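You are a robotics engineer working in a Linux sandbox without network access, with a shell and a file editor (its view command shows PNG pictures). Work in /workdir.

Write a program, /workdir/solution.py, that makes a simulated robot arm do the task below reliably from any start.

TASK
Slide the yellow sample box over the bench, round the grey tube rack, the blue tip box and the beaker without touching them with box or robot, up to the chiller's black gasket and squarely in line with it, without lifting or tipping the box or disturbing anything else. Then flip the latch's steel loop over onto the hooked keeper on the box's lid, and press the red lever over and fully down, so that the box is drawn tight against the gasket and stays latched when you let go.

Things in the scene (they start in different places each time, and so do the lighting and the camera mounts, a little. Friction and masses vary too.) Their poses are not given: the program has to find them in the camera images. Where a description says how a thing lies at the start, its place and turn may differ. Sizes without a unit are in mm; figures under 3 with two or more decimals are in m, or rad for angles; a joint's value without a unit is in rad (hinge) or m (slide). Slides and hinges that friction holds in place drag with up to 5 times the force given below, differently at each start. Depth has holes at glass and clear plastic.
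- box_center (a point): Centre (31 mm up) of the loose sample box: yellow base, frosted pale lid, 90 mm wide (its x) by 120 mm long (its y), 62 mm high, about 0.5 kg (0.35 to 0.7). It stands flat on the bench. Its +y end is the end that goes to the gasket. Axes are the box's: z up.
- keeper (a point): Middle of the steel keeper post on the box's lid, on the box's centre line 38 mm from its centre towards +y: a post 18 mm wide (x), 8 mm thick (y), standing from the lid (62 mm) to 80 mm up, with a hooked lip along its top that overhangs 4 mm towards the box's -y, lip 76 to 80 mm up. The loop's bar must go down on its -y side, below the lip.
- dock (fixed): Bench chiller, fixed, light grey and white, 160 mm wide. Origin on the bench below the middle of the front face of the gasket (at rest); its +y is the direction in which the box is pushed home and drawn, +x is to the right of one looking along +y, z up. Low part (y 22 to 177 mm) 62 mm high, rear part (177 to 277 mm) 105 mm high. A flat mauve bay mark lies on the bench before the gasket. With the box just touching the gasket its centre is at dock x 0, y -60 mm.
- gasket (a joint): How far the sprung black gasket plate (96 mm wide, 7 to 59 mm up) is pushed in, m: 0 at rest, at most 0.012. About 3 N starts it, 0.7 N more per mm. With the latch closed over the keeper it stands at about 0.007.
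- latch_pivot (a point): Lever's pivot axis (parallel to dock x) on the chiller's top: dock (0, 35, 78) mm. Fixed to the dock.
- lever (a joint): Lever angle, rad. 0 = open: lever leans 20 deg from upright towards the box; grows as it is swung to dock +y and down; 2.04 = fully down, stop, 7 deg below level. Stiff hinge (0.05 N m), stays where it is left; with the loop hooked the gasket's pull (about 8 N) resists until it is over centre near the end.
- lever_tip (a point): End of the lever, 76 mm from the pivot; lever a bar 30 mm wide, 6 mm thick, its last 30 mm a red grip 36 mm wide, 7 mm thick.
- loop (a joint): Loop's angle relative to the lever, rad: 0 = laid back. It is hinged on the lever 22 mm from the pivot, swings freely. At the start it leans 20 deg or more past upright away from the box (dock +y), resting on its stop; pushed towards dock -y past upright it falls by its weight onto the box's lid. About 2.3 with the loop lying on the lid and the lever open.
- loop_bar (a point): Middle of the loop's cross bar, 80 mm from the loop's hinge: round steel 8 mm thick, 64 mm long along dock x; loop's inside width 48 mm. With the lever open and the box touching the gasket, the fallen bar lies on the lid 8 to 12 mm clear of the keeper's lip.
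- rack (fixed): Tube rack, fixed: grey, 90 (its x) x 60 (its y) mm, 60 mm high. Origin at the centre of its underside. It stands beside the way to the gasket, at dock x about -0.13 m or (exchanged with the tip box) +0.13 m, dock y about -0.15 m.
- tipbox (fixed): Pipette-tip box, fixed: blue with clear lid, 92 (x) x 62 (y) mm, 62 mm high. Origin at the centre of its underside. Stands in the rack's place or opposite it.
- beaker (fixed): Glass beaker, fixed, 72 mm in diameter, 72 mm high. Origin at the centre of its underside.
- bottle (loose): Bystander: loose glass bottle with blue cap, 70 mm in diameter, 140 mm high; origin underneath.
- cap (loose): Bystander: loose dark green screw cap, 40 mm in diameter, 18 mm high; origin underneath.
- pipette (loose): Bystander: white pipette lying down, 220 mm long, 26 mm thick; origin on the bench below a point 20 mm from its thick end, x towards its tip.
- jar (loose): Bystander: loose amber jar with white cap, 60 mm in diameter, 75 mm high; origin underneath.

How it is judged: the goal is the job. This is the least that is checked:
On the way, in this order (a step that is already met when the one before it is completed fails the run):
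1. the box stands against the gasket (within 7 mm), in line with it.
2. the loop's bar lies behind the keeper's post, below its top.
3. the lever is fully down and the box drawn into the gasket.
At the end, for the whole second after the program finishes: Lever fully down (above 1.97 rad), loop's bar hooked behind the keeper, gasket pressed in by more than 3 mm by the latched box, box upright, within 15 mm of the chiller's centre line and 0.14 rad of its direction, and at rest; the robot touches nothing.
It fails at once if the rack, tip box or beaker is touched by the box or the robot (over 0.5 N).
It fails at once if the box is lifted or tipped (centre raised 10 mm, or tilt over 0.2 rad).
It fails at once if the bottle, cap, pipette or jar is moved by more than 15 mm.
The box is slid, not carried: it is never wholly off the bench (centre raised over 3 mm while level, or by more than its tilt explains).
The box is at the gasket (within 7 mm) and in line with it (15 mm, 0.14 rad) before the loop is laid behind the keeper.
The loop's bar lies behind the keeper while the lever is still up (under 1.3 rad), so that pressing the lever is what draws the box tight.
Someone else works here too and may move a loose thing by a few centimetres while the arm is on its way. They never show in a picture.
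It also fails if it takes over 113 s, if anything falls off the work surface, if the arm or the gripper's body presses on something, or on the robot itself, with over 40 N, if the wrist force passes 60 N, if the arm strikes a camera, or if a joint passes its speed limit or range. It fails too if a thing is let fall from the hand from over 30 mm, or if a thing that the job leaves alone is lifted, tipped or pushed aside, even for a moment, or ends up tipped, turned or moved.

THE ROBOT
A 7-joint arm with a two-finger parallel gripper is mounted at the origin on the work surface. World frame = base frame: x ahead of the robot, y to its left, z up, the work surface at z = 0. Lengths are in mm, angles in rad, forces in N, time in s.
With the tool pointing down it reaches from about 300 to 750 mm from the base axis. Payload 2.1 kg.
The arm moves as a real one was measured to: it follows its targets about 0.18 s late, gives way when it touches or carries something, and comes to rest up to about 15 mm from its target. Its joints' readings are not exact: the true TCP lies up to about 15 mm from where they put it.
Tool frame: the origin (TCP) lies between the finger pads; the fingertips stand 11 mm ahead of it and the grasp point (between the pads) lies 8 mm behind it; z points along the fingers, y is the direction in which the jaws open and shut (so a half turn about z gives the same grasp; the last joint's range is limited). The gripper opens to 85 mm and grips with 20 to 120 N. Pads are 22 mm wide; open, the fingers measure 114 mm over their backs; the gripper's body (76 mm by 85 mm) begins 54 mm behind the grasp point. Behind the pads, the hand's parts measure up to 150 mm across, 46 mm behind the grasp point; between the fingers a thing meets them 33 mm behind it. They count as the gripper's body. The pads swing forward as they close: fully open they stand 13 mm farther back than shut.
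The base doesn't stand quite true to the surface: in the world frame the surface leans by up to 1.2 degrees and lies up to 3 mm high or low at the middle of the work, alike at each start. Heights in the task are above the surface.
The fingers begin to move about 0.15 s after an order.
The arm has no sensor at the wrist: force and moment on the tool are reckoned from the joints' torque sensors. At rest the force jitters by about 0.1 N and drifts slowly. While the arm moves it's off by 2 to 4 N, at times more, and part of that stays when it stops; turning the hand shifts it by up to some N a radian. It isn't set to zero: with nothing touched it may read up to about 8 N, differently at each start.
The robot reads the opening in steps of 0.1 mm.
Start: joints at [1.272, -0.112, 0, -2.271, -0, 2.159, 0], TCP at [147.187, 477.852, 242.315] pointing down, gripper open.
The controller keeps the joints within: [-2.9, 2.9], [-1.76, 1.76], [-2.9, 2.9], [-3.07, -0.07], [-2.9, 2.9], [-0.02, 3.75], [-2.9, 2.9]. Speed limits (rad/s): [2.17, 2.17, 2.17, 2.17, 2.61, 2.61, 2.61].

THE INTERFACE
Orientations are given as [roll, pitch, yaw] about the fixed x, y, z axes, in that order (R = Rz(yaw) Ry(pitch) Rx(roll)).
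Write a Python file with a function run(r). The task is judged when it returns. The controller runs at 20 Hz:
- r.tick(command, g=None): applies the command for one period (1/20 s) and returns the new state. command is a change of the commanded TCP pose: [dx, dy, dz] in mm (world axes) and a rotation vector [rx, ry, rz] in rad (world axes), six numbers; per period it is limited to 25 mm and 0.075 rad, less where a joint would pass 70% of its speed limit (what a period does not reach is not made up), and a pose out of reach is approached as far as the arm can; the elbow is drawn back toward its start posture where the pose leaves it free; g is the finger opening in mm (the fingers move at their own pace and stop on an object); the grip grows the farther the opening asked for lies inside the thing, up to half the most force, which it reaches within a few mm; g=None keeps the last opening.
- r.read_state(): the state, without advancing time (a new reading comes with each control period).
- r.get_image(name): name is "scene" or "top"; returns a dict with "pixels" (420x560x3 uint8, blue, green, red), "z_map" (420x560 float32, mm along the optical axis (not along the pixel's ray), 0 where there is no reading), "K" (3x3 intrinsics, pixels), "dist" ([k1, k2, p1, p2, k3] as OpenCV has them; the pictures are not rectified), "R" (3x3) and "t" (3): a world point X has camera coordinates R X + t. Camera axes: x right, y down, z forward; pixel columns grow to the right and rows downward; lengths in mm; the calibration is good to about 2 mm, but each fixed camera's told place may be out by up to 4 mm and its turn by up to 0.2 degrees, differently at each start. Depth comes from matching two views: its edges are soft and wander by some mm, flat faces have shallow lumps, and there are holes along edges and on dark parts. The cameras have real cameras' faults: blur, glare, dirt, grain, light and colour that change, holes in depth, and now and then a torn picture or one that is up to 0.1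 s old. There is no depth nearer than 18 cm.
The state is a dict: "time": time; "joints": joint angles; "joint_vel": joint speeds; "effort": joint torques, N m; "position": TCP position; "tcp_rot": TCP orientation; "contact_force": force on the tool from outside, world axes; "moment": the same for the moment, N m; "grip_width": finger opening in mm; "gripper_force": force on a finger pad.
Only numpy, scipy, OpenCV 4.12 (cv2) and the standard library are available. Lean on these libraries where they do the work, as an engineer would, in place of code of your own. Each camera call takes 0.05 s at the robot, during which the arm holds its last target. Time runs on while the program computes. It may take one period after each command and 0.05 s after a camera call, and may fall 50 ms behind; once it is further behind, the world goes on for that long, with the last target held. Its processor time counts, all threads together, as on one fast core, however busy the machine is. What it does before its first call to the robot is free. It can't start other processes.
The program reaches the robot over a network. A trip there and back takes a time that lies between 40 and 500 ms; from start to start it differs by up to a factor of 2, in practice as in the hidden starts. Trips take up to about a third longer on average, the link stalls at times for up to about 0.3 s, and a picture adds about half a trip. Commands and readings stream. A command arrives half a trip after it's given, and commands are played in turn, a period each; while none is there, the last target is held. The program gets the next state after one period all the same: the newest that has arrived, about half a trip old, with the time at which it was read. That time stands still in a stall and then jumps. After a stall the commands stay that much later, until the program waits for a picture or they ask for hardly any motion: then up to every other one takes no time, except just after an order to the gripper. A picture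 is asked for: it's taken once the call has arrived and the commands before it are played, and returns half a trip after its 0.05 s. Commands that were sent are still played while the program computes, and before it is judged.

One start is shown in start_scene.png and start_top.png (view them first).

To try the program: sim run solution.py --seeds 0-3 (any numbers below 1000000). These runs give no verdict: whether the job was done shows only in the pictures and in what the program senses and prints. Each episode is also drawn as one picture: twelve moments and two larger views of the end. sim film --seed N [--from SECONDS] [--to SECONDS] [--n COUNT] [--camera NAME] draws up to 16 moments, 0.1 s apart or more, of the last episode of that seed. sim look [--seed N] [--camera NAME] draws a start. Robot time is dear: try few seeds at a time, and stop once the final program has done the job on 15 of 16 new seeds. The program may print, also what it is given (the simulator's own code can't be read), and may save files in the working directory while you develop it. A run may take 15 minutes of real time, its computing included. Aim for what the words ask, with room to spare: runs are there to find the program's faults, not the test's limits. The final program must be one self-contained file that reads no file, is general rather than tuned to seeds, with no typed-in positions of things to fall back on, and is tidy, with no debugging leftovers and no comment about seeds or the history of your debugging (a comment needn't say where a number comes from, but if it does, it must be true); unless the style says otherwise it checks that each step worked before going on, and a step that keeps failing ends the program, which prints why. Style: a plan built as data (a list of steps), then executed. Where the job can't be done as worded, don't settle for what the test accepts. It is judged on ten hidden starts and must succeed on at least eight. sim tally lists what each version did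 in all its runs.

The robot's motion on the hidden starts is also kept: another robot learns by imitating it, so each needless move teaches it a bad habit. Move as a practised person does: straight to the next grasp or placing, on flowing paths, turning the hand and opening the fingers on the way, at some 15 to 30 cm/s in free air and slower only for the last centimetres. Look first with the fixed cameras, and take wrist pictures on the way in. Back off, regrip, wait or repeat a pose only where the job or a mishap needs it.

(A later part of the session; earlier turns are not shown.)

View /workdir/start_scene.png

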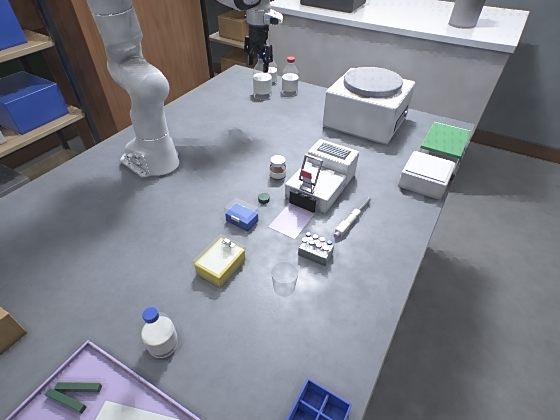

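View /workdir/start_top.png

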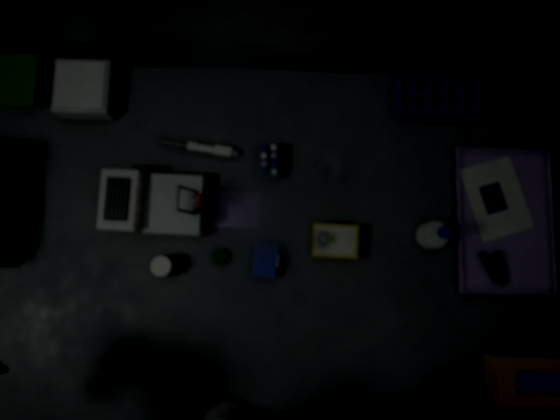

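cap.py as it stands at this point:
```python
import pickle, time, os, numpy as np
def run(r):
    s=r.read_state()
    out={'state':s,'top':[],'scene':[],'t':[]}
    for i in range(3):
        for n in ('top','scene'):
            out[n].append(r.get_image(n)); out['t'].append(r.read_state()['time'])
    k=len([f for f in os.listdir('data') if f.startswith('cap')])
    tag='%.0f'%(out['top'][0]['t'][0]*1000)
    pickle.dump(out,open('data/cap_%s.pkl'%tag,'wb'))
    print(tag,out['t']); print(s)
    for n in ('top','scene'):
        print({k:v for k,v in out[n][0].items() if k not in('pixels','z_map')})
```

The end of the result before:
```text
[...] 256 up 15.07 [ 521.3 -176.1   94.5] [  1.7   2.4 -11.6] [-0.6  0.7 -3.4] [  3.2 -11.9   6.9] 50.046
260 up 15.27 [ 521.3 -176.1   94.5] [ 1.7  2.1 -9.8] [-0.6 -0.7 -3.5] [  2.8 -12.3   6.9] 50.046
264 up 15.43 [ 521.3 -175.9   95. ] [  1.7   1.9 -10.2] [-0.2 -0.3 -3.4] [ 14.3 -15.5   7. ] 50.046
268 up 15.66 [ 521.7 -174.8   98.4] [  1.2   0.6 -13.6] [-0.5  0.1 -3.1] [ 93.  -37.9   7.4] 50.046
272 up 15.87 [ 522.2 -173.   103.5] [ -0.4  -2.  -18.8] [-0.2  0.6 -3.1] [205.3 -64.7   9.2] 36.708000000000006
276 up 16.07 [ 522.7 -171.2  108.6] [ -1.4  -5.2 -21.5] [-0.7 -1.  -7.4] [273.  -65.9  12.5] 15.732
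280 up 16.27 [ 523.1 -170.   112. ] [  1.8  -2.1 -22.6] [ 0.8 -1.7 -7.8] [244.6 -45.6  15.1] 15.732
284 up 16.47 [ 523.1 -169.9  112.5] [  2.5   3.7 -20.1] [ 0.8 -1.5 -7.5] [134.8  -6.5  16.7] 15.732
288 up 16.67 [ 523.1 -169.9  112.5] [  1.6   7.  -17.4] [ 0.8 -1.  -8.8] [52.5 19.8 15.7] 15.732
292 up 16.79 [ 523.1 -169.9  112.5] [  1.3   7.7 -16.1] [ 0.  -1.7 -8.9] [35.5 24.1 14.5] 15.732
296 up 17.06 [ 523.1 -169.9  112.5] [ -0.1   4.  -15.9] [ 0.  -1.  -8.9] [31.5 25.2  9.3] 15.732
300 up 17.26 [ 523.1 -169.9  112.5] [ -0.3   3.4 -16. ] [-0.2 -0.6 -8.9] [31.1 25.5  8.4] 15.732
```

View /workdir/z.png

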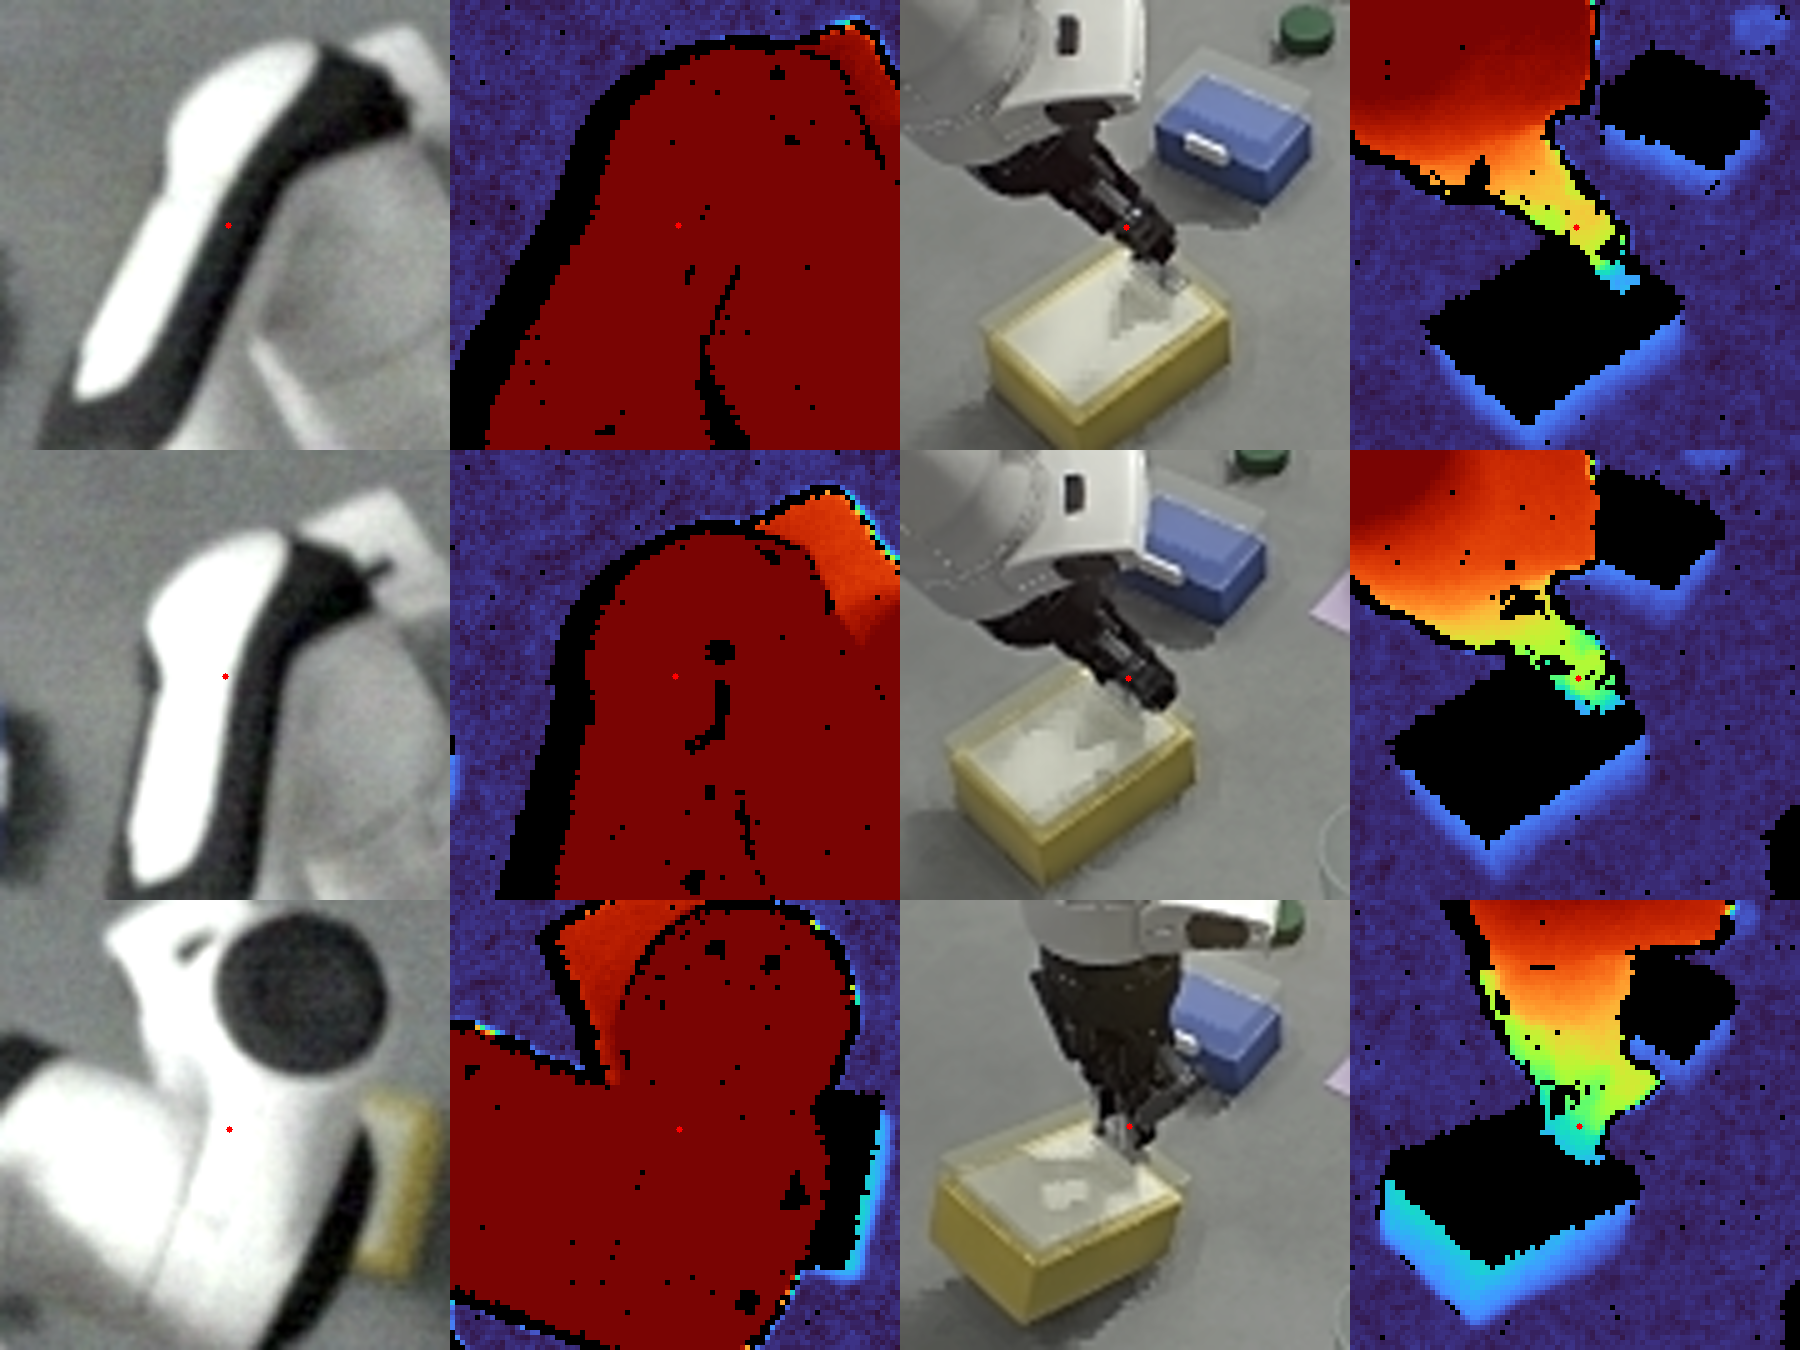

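```bash
cd /workdir; cat > cap.py <<'E'
import pickle
def run(r):
    out={n:[r.get_image(n)] for n in('top','scene')}
    tag='%.0f'%(out['top'][0]['t'][0]*1000)
    pickle.dump(out,open('data/cap_%s.pkl'%tag,'wb'));print(tag,r.read_state()['time'])
E
sim run cap.py --seeds 4-19 | grep -v peaks | grep -v printed | paste - -
cat > kin.py <<'E'
import numpy as np
from scipy.spatial.transform import Rotation as Rot
DH=[(0,333,0),(0,0,-90),(0,316,90),(82.5,0,90),(-82.5,384,-90),(0,0,90),(88,0,90)]
def fk(q,L=0):
    T=np.eye(4);o=[];z=[]
    for (a,d,al),t in zip(DH,q):
        A=np.eye(4);A[:3,:3]=Rot.from_euler('XZ',[np.radians(al),t]).as_matrix();A[:3,3]=[a,-d*np.sin(np.radians(al)),d*np.cos(np.radians(al))]
        T=T@A;o.append(T[:3,3]);z.append(T[:3,2])
    o,z=np.array(o),np.array(z);p=o[-1]+L*z[-1]
    return p,T[:3,:3],np.vstack([np.cross(z,(p-o)/1000).T,z.T])
if __name__=='__main__':
    import pickle
    D=pickle.load(open('data/e1_513.pkl','rb'))
    np.set_printoptions(precision=3,suppress=True,linewidth=200)
    for l in D['log'][::50]:
        p,R,J=fk(l['joints']);print(R.T@(l['position']-p),(Rot.from_matrix(R).inv()*Rot.from_euler('xyz',l['tcp_rot'])).as_rotvec(),l['joints'])
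E
python3 kin.py
python3 - <<'E'
import pickle,glob,cv2,numpy as np
fs=sorted(glob.glob('/workdir/data/cap*'))
for n,sl in(('top',np.s_[90:330,40:480]),('scene',np.s_[100:340,60:500])):
    ims=[pickle.load(open(f,'rb'))[n][0] for f in fs]
    o=[]
    for d in ims:
        im=d['pixels'].copy();o.append(im[sl])
    cv2.imwrite(f'/workdir/v_{n}.png',np.vstack([np.hstack(o[i:i+4]) for i in range(0,20,4)]))
    print(n,[round((d['z_map'][sl]==0).mean(),3) for d in ims])
E
```

View /workdir/v_top.png

View /workdir/v_scene.png

```text
seed 4: ran (1.94 s)	    -106570 0.5583
seed 5: ran (2.44 s)	    -108694 0.9917
seed 6: ran (2.32 s)	    -127677 0.8667
seed 7: ran (1.86 s)	    -109846 0.4833
seed 8: ran (2.19 s)	    -141261 0.7583
seed 9: ran (2.26 s)	    -97126 0.8167
seed 10: ran (2.02 s)	    -137792 0.6
seed 11: ran (1.96 s)	    -91863 0.5667
seed 12: ran (2.04 s)	    -121208 0.625
seed 13: ran (2.06 s)	    -101205 0.6417
seed 14: ran (2.16 s)	    -129364 0.7417
seed 15: ran (2.02 s)	    -102317 0.6083
seed 16: ran (1.91 s)	    -85507 0.525
seed 17: ran (1.92 s)	    -100056 0.5167
seed 18: ran (1.97 s)	    -108397 0.5917
seed 19: ran (2.02 s)	    -120576 0.625
16 run	
[  0.   -0.  269.4] [ 0. -0. -0.] [ 1.272 -0.107 -0.    -2.27   0.     2.159  0.   ]
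[  0.   -0.  269.4] [ 0.  0. -0.] [ 0.801 -0.35  -0.548 -2.485  0.019  2.297 -1.011]
[  0.    0.  269.4] [-0.  0.  0.] [-0.156  0.317 -0.365 -2.101  0.674  2.154 -2.261]
[  0.    0.  269.4] [-0.  0.  0.] [-0.421  0.334 -0.056 -2.121  0.615  2.254 -2.22 ]
[  0.   -0.  269.4] [-0.  0.  0.] [-0.536  0.363  0.089 -2.136  0.597  2.331 -2.205]
[  0.    0.  269.4] [0. 0. 0.] [-0.596  0.361  0.141 -2.138  0.553  2.339 -2.182]
[  0.   -0.  269.4] [0. 0. 0.] [-0.367  0.272  0.052 -2.19   0.012  2.427 -1.623]
top [np.float64(0.044), np.float64(0.044), np.float64(0.043), np.float64(0.044), np.float64(0.046), np.float64(0.043), np.float64(0.047), np.float64(0.048), np.float64(0.045), np.float64(0.043), np.float64(0.044), np.float64(0.047), np.float64(0.047), np.float64(0.043), np.float64(0.042), np.float64(0.143), np.float64(0.046), np.float64(0.076), np.float64(0.045), np.float64(0.048)]
scene [np.float64(0.075), np.float64(0.072), np.float64(0.075), np.float64(0.067), np.float64(0.064), np.float64(0.067), np.float64(0.067), np.float64(0.061), np.float64(0.063), np.float64(0.068), np.float64(0.065), np.float64(0.064), np.float64(0.072), np.float64(0.069), np.float64(0.07), np.float64(0.069), np.float64(0.073), np.float64(0.066), np.float64(0.064), np.float64(0.073)]
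```

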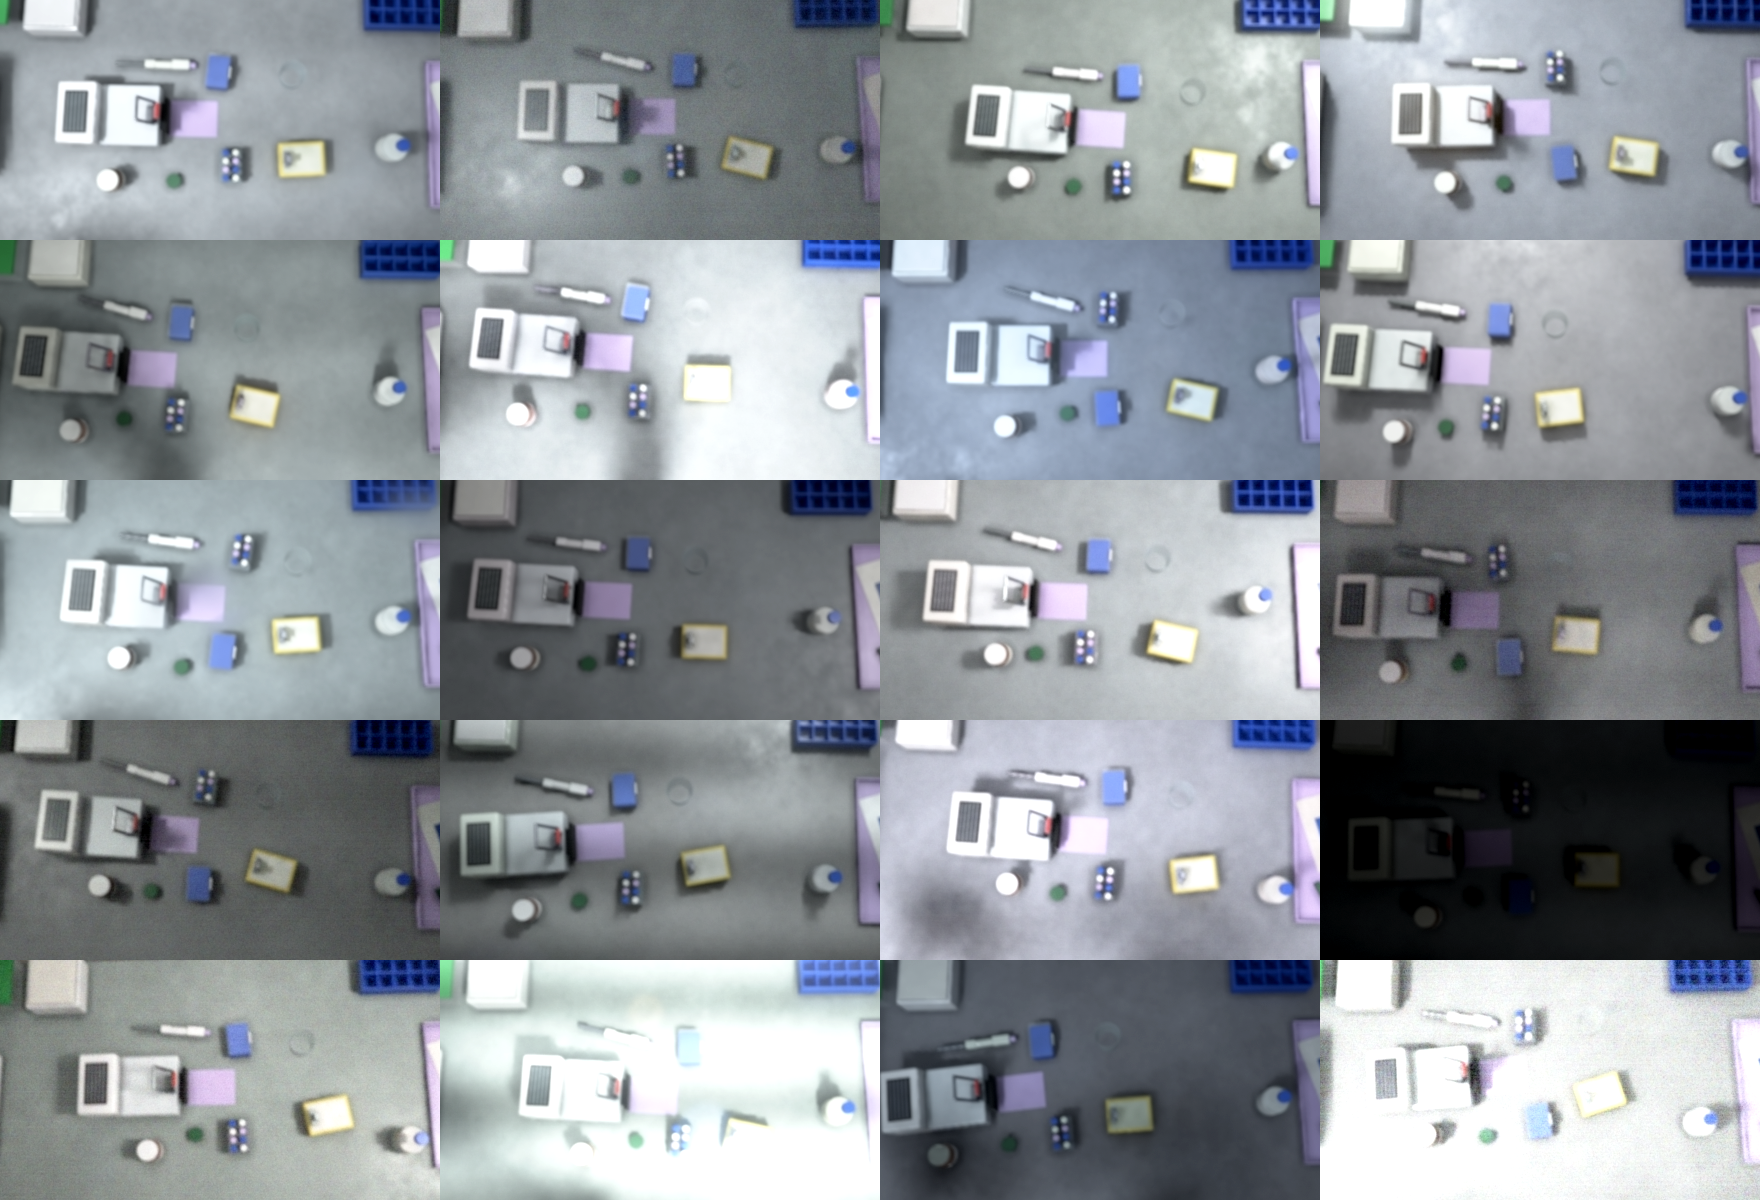

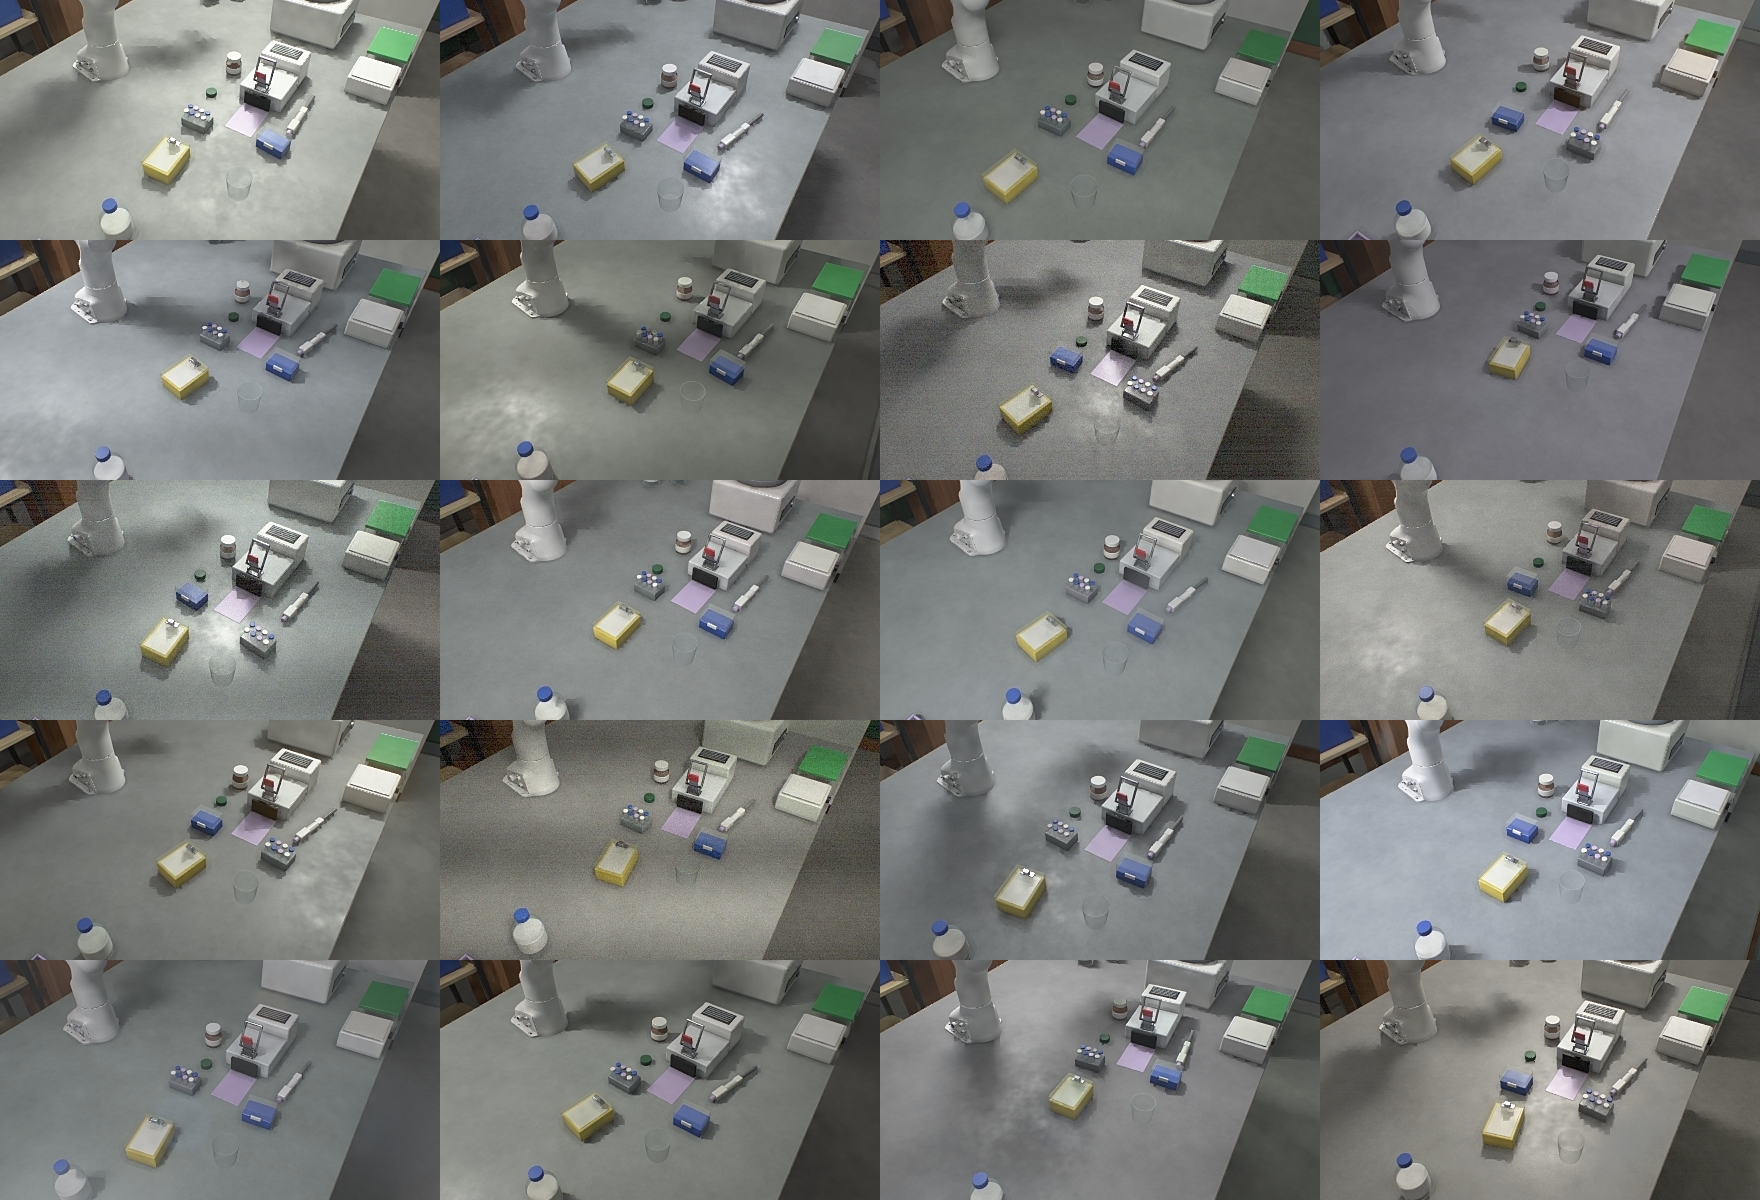

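```bash
cd /workdir; cat > ident.py <<'E'
import pickle,numpy as np,sys
from kin import *
from scipy import optimize
np.set_printoptions(precision=2,suppress=True,linewidth=200)
D=pickle.load(open('data/e1_513.pkl','rb'));L=D['log'][:268]
Kq=np.diag([40,30,50,25,35,25,10.]);Kx=np.diag([400,400,400,15,15,15.]);Dq=np.diag([4,6,5,5,3,2,1.]);Dx=np.diag([37,37,37,2,2,2.])
q=np.array([l['joints'] for l in L]);qd=np.array([l['joint_vel'] for l in L]);t=np.array([l['time'] for l in L])
F=np.array([l['contact_force'] for l in L]);F=F-np.array([0,-1.2,-2.7]);F[:172]=0;F[248:]=0
cmd=np.array([l['cmd'] for l in L]);cr=np.array([l['cmdR'] for l in L]);pos=np.array([l['position'] for l in L])
Rm=Rot.from_euler('xyz',[l['tcp_rot'] for l in L])
seg=np.r_[0,np.cumsum(np.diff(t)>.5)];idx=np.arange(len(L));base=np.array([np.median((t-idx*.05)[seg==s]) for s in seg])
from scipy.spatial.transform import Slerp
sl=Slerp(idx,Rot.from_rotvec(cr))
J=np.array([fk(x,269.4)[2] for x in q]);Jf=np.array([fk(x,107)[2] for x in q])
def res(p,show=False):
    lag,fr,sK,sX,sD,m,v0=p[0],p[1:8],p[8],p[9],p[10],p[11],p[12]
    k=np.clip((t-base-lag)/.05,0,len(L)-1)
    e=np.c_[np.array([np.interp(k,idx,c) for c in cmd.T]).T-pos,(sl(k)*Rm.inv()).as_rotvec()*1000]
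    K=sK*Kq+sX*Jf.transpose(0,2,1)@Kx@Jf;Dm=sD*(Dq+Jf.transpose(0,2,1)@Dx@Jf)
    tau=(Dm@qd[...,None])[...,0]+fr*np.tanh(qd/v0)-(J[:,:3].transpose(0,2,1)@(F+[0,0,-m])[...,None])[...,0]
    pe=(J@np.linalg.solve(K,tau[...,None]))[...,0]*1000
    if show:
        for i in range(0,len(L),6):print(i,e[i].round(1),pe[i].round(1),qd[i]*100)
    return ((e-pe)*[1,1,1,.25,.25,.25])[20:].ravel()
s=optimize.least_squares(res,[.2,*[.5]*7,1,1,1,0,.01],loss='soft_l1',x_scale=[.1,*[.5]*7,1,1,1,1,.01]);print(s.x,s.x[-1],np.sqrt(np.mean(s.fun**2)));res(s.x,True)
E
python3 ident.py
```

```text
[ 0.35  0.17  0.94 -0.95  0.88  0.54  0.56  0.39  0.85  0.97  0.71  2.4   0.  ] 0.0022143865597084055 1.782905884782413
0 [ 0.1  0.3  2.1  4.  -1.2  0. ] [ 0.2  2.4  4.8 10.9 -2.6 -6.2] [ 0.06 -0.01  0.01  0.01  0.04  0.07  0.09]
6 [ 0.1  0.2  2.1  4.  -1.2  0. ] [ 0.3  1.1  4.3  7.  -2.2 -3.3] [-0.05  0.02  0.01 -0.04  0.01  0.    0.04]
12 [ 5.9 -4.7  4.6  9.3 -3.6  7.3] [3.4 2.8 5.  7.2 0.7 9. ] [-2.67  0.05 -6.6   0.11  0.01  0.02 -1.32]
18 [  7.6 -13.1   9.2  21.3 -11.6  17.7] [ 7.8 -9.7  7.8 21.7 -7.9 16.9] [-15.87 -14.13 -15.79  -9.32  -0.09   0.08 -29.68]
24 [  9.4 -16.1   8.   27.5 -20.2  20.9] [ 10.5 -12.5   8.4  30.8 -21.3  20.3] [-20.7  -23.5  -20.83 -15.93  -2.76   1.72 -39.52]
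30 [  9.7 -18.8   6.3  29.4 -23.2  21.2] [ 12.2 -15.8   7.1  32.7 -25.7  20.7] [-28.52 -22.33 -28.71 -17.79  -3.22   8.44 -54.44]
36 [  8.  -19.4   4.8  28.6 -25.6  21.6] [ 11.5 -17.3   5.8  32.2 -28.5  20.7] [-32.13 -17.62 -33.35 -15.5   -0.49  11.15 -64.06]
42 [  5.5 -18.2   2.6  31.9 -23.5  19.3] [  9.7 -17.7   3.3  32.2 -28.4  19.6] [-33.1   -5.82 -39.96  -9.71  -0.02  13.9  -73.75]
48 [  5.5 -15.2  -0.3  39.  -18.9  13.5] [  7.4 -15.2   1.   41.1 -24.   16.5] [-28.75  -0.09 -45.68  -5.43  18.32  11.67 -87.15]
54 [ 11.3 -17.   -6.4  14.9 -18.6   9.2] [ 13.7 -16.4  -4.1  21.  -22.3  11.7] [ -23.11   17.42  -48.83    0.06   39.56   12.28 -100.6 ]
60 [ 16.7 -21.6  -5.7 -10.7 -15.1   9.6] [ 17.4 -20.   -5.6   0.5 -18.    8.8] [ -20.85   49.35  -40.83   20.76   72.36    0.15 -115.56]
66 [ 12.8 -22.7  -8.   -8.4   4.1  19.2] [ 12.4 -22.3  -6.9  -0.1   6.4  16.4] [ -51.97   69.25    0.23   35.67   74.88  -29.15 -102.46]
72 [ 11.3 -15.6  -7.9   6.   -0.1  19.8] [ 10.4 -19.7  -6.2   4.5   4.6  16.3] [-71.01  56.13  30.95  37.02  36.64 -26.85 -59.02]
78 [ 10.2  -8.5  -1.8  16.2 -12.8  16.5] [  7.8 -12.   -2.8  13.   -1.6  14.7] [-54.53  28.38  34.33  24.15   6.94 -10.44 -21.79]
84 [  7.9  -1.4   4.2  12.8 -16.4  17.4] [ 6.6 -6.1  1.4 -1.3 -1.5 -2.2] [-30.96   2.89  29.43   6.42  -0.04   0.07   0.01]
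90 [ 3.6 -4.5  5.7 -5.6 -9.5 14.6] [ 3.  -3.7  5.  -2.   0.3  6.1] [-24.19   0.01  25.32   2.83  -4.1    0.04   0.01]
96 [  3.6  -4.6   8.3 -14.6 -10.8   1.1] [  3.6  -6.    3.9 -14.   -3.6   2.3] [-22.55   0.    22.65   1.85  -6.82   1.71   0.02]
102 [  2.4  -4.3   8.7 -17.1  -2.8 -13. ] [  0.4  -4.1   3.5 -13.2  -1.9  -1.1] [-1.04  0.03  1.22  0.   -0.57  0.24  0.02]
108 [  1.9  -3.6   7.4 -16.6  -1.9 -14.6] [  1.   -3.6   4.4 -14.8   2.4 -14.3] [-15.64  -0.05  17.27   0.02  -3.78   3.98   2.52]
114 [  0.7  -3.1   5.1 -17.5   0.3 -14.6] [ -0.3  -2.9   3.2 -15.5   3.2 -14.8] [-15.     0.    17.08  -0.11  -3.57   4.15   2.82]
120 [ -0.8  -2.8   2.1 -18.3   3.  -14.8] [ -1.2  -2.6   3.1 -16.1   3.2 -15.2] [-13.21  -0.    15.13  -0.2   -3.14   3.84   2.54]
126 [ -0.9  -2.9   0.4 -18.7   4.8 -14.6] [ -1.8  -2.6   0.6 -16.8   5.5 -14.9] [-11.17   0.15  13.27  -2.11  -2.31   4.76   1.55]
132 [ -0.4  -3.2  -0.7 -18.7   5.6 -14.3] [ -1.   -3.2  -0.9 -17.1   6.9 -14.5] [-10.18   0.94  12.18  -1.58  -2.04   4.62   1.37]
138 [ -0.3  -3.3  -0.7 -18.7   5.6 -14.3] [ -0.9  -3.2  -1.2 -17.2   7.2 -14.3] [-8.89  1.98 10.86 -0.97 -1.73  4.44  1.07]
144 [ -0.3  -3.3  -0.6 -18.8   5.4 -14.2] [ -0.9  -3.3  -1.3 -17.4   7.3 -14.3] [-7.91  2.11  9.78 -0.95 -1.55  4.37  1.08]
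150 [ -0.3  -3.3  -0.7 -18.8   5.4 -14.2] [ -0.8  -3.4  -1.2 -17.7   7.1 -14.2] [-7.    2.05  8.76 -0.72 -1.39  4.28  0.9 ]
156 [ -0.3  -3.3  -0.7 -18.8   5.3 -14.1] [ -0.8  -3.3  -1.3 -17.7   7.3 -14. ] [-5.87  2.12  7.61 -0.76 -1.05  3.9   0.69]
162 [ -0.3  -3.2  -0.9 -18.7   5.2 -14.1] [ -0.8  -3.3  -1.4 -18.    7.2 -13.8] [-5.33  2.21  7.06 -0.7  -1.03  4.05  0.6 ]
168 [ -0.3  -3.2  -0.9 -18.6   5.1 -14. ] [ -0.8  -3.4  -1.5 -18.    7.3 -13.8] [-4.82  2.47  6.5  -0.67 -0.76  4.08  0.56]
174 [ -0.2  -2.9  -1.5 -18.6   5.1 -14. ] [ -1.2  -1.3  -0.6 -14.6   8.4 -12.2] [-4.17  2.    5.54 -0.68 -0.98  4.11  0.57]
180 [  0.1  -1.   -5.3 -19.    7.3 -13.2] [ -2.    0.2  -2.1 -17.    7.9 -11.6] [-4.62  0.01  5.14 -0.59 -0.58  2.29  0.35]
186 [ -0.5   0.2  -9.  -17.3  11.3 -11.7] [ -3.1  -0.4  -4.8 -20.1   9.8 -12.6] [-3.75 -0.07  4.78 -0.83 -0.34  3.05  0.42]
192 [ -1.2   1.3 -12.7 -15.8  15.4 -10.3] [ -1.4   5.1 -11.2 -10.4  15.8  -9.8] [-3.46  0.13  4.43 -0.61 -0.21  2.47  0.57]
198 [ -1.9   2.4 -17.  -15.4  18.7  -8.6] [ -1.2   3.7 -18.3 -13.9  21.3  -8.5] [-3.17  0.29  4.05 -0.27 -0.37  1.95  0.87]
204 [ -2.7   2.8 -19.7 -15.2  21.2  -6.9] [  2.5   2.5 -19.8 -13.4  20.5  -8. ] [-2.78  0.31  3.51 -0.01 -0.98  1.23  1.22]
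210 [ -2.9   2.7 -19.7 -15.2  21.2  -6.7] [ -1.1   3.6 -20.  -13.   23.9  -6.8] [-2.82  0.17  2.85 -0.11 -1.27  0.51  0.82]
216 [ -2.9   2.7 -19.7 -15.1  21.1  -6.6] [  0.8   8.1 -16.3   2.3   5.4   7.7] [ 0.05 -0.01 -0.05 -0.01  0.04  0.12 -0.08]
222 [ -2.9   2.5 -19.2 -14.8  20.8  -6.8] [ -3.7   4.7 -17.4 -10.2  25.7  -5.4] [-1.94  0.03  1.94 -0.17 -1.13  0.18  0.79]
228 [ -3.4   0.8 -15.3 -14.5  20.3  -7. ] [ -2.5   1.4 -12.4  -9.7  23.2  -5.4] [-1.74  0.    1.84  0.06 -1.21  0.2   0.84]
234 [ -4.2  -2.3  -8.3 -14.2  19.6  -7.4] [-9.3  1.8 -6.   4.2 33.4  1.1] [-1.67  0.02  1.7  -0.04 -1.42 -0.19  0.66]
240 [ -4.9  -5.6  -0.6 -13.2  18.7  -9. ] [-8.2 -4.6 -0.9 -8.9 23.9 -4.8] [-1.58 -0.2   1.49  0.02 -2.3  -0.08  0.93]
246 [ -4.4  -5.8   7.2  -7.   15.8 -10. ] [ -3.6  -8.7   4.5 -22.4   6.1 -14.5] [-2.94 -0.56 -0.08 -0.03 -4.17  0.08  1.24]
252 [-2.  -2.6 11.8 -3.3 11.9 -7.4] [-4.   0.   9.9  2.7 13.6 -4.4] [-3.16 -2.57  0.04 -0.02 -1.96 -3.48  0.32]
258 [-1.7 -2.2 10.5 -3.  12.1 -6.9] [-4.6  1.1  9.5  1.1 14.7 -5.5] [-0.34 -2.08  0.07 -0.09 -0.74 -1.56  0.88]
264 [-1.7 -2.1  9.7 -2.6 12.2 -6.9] [-1.4 -0.1  6.  -4.2  2.6 -0.4] [-0.1  -0.11  0.   -0.06 -0.24 -0.04  0.06]
```

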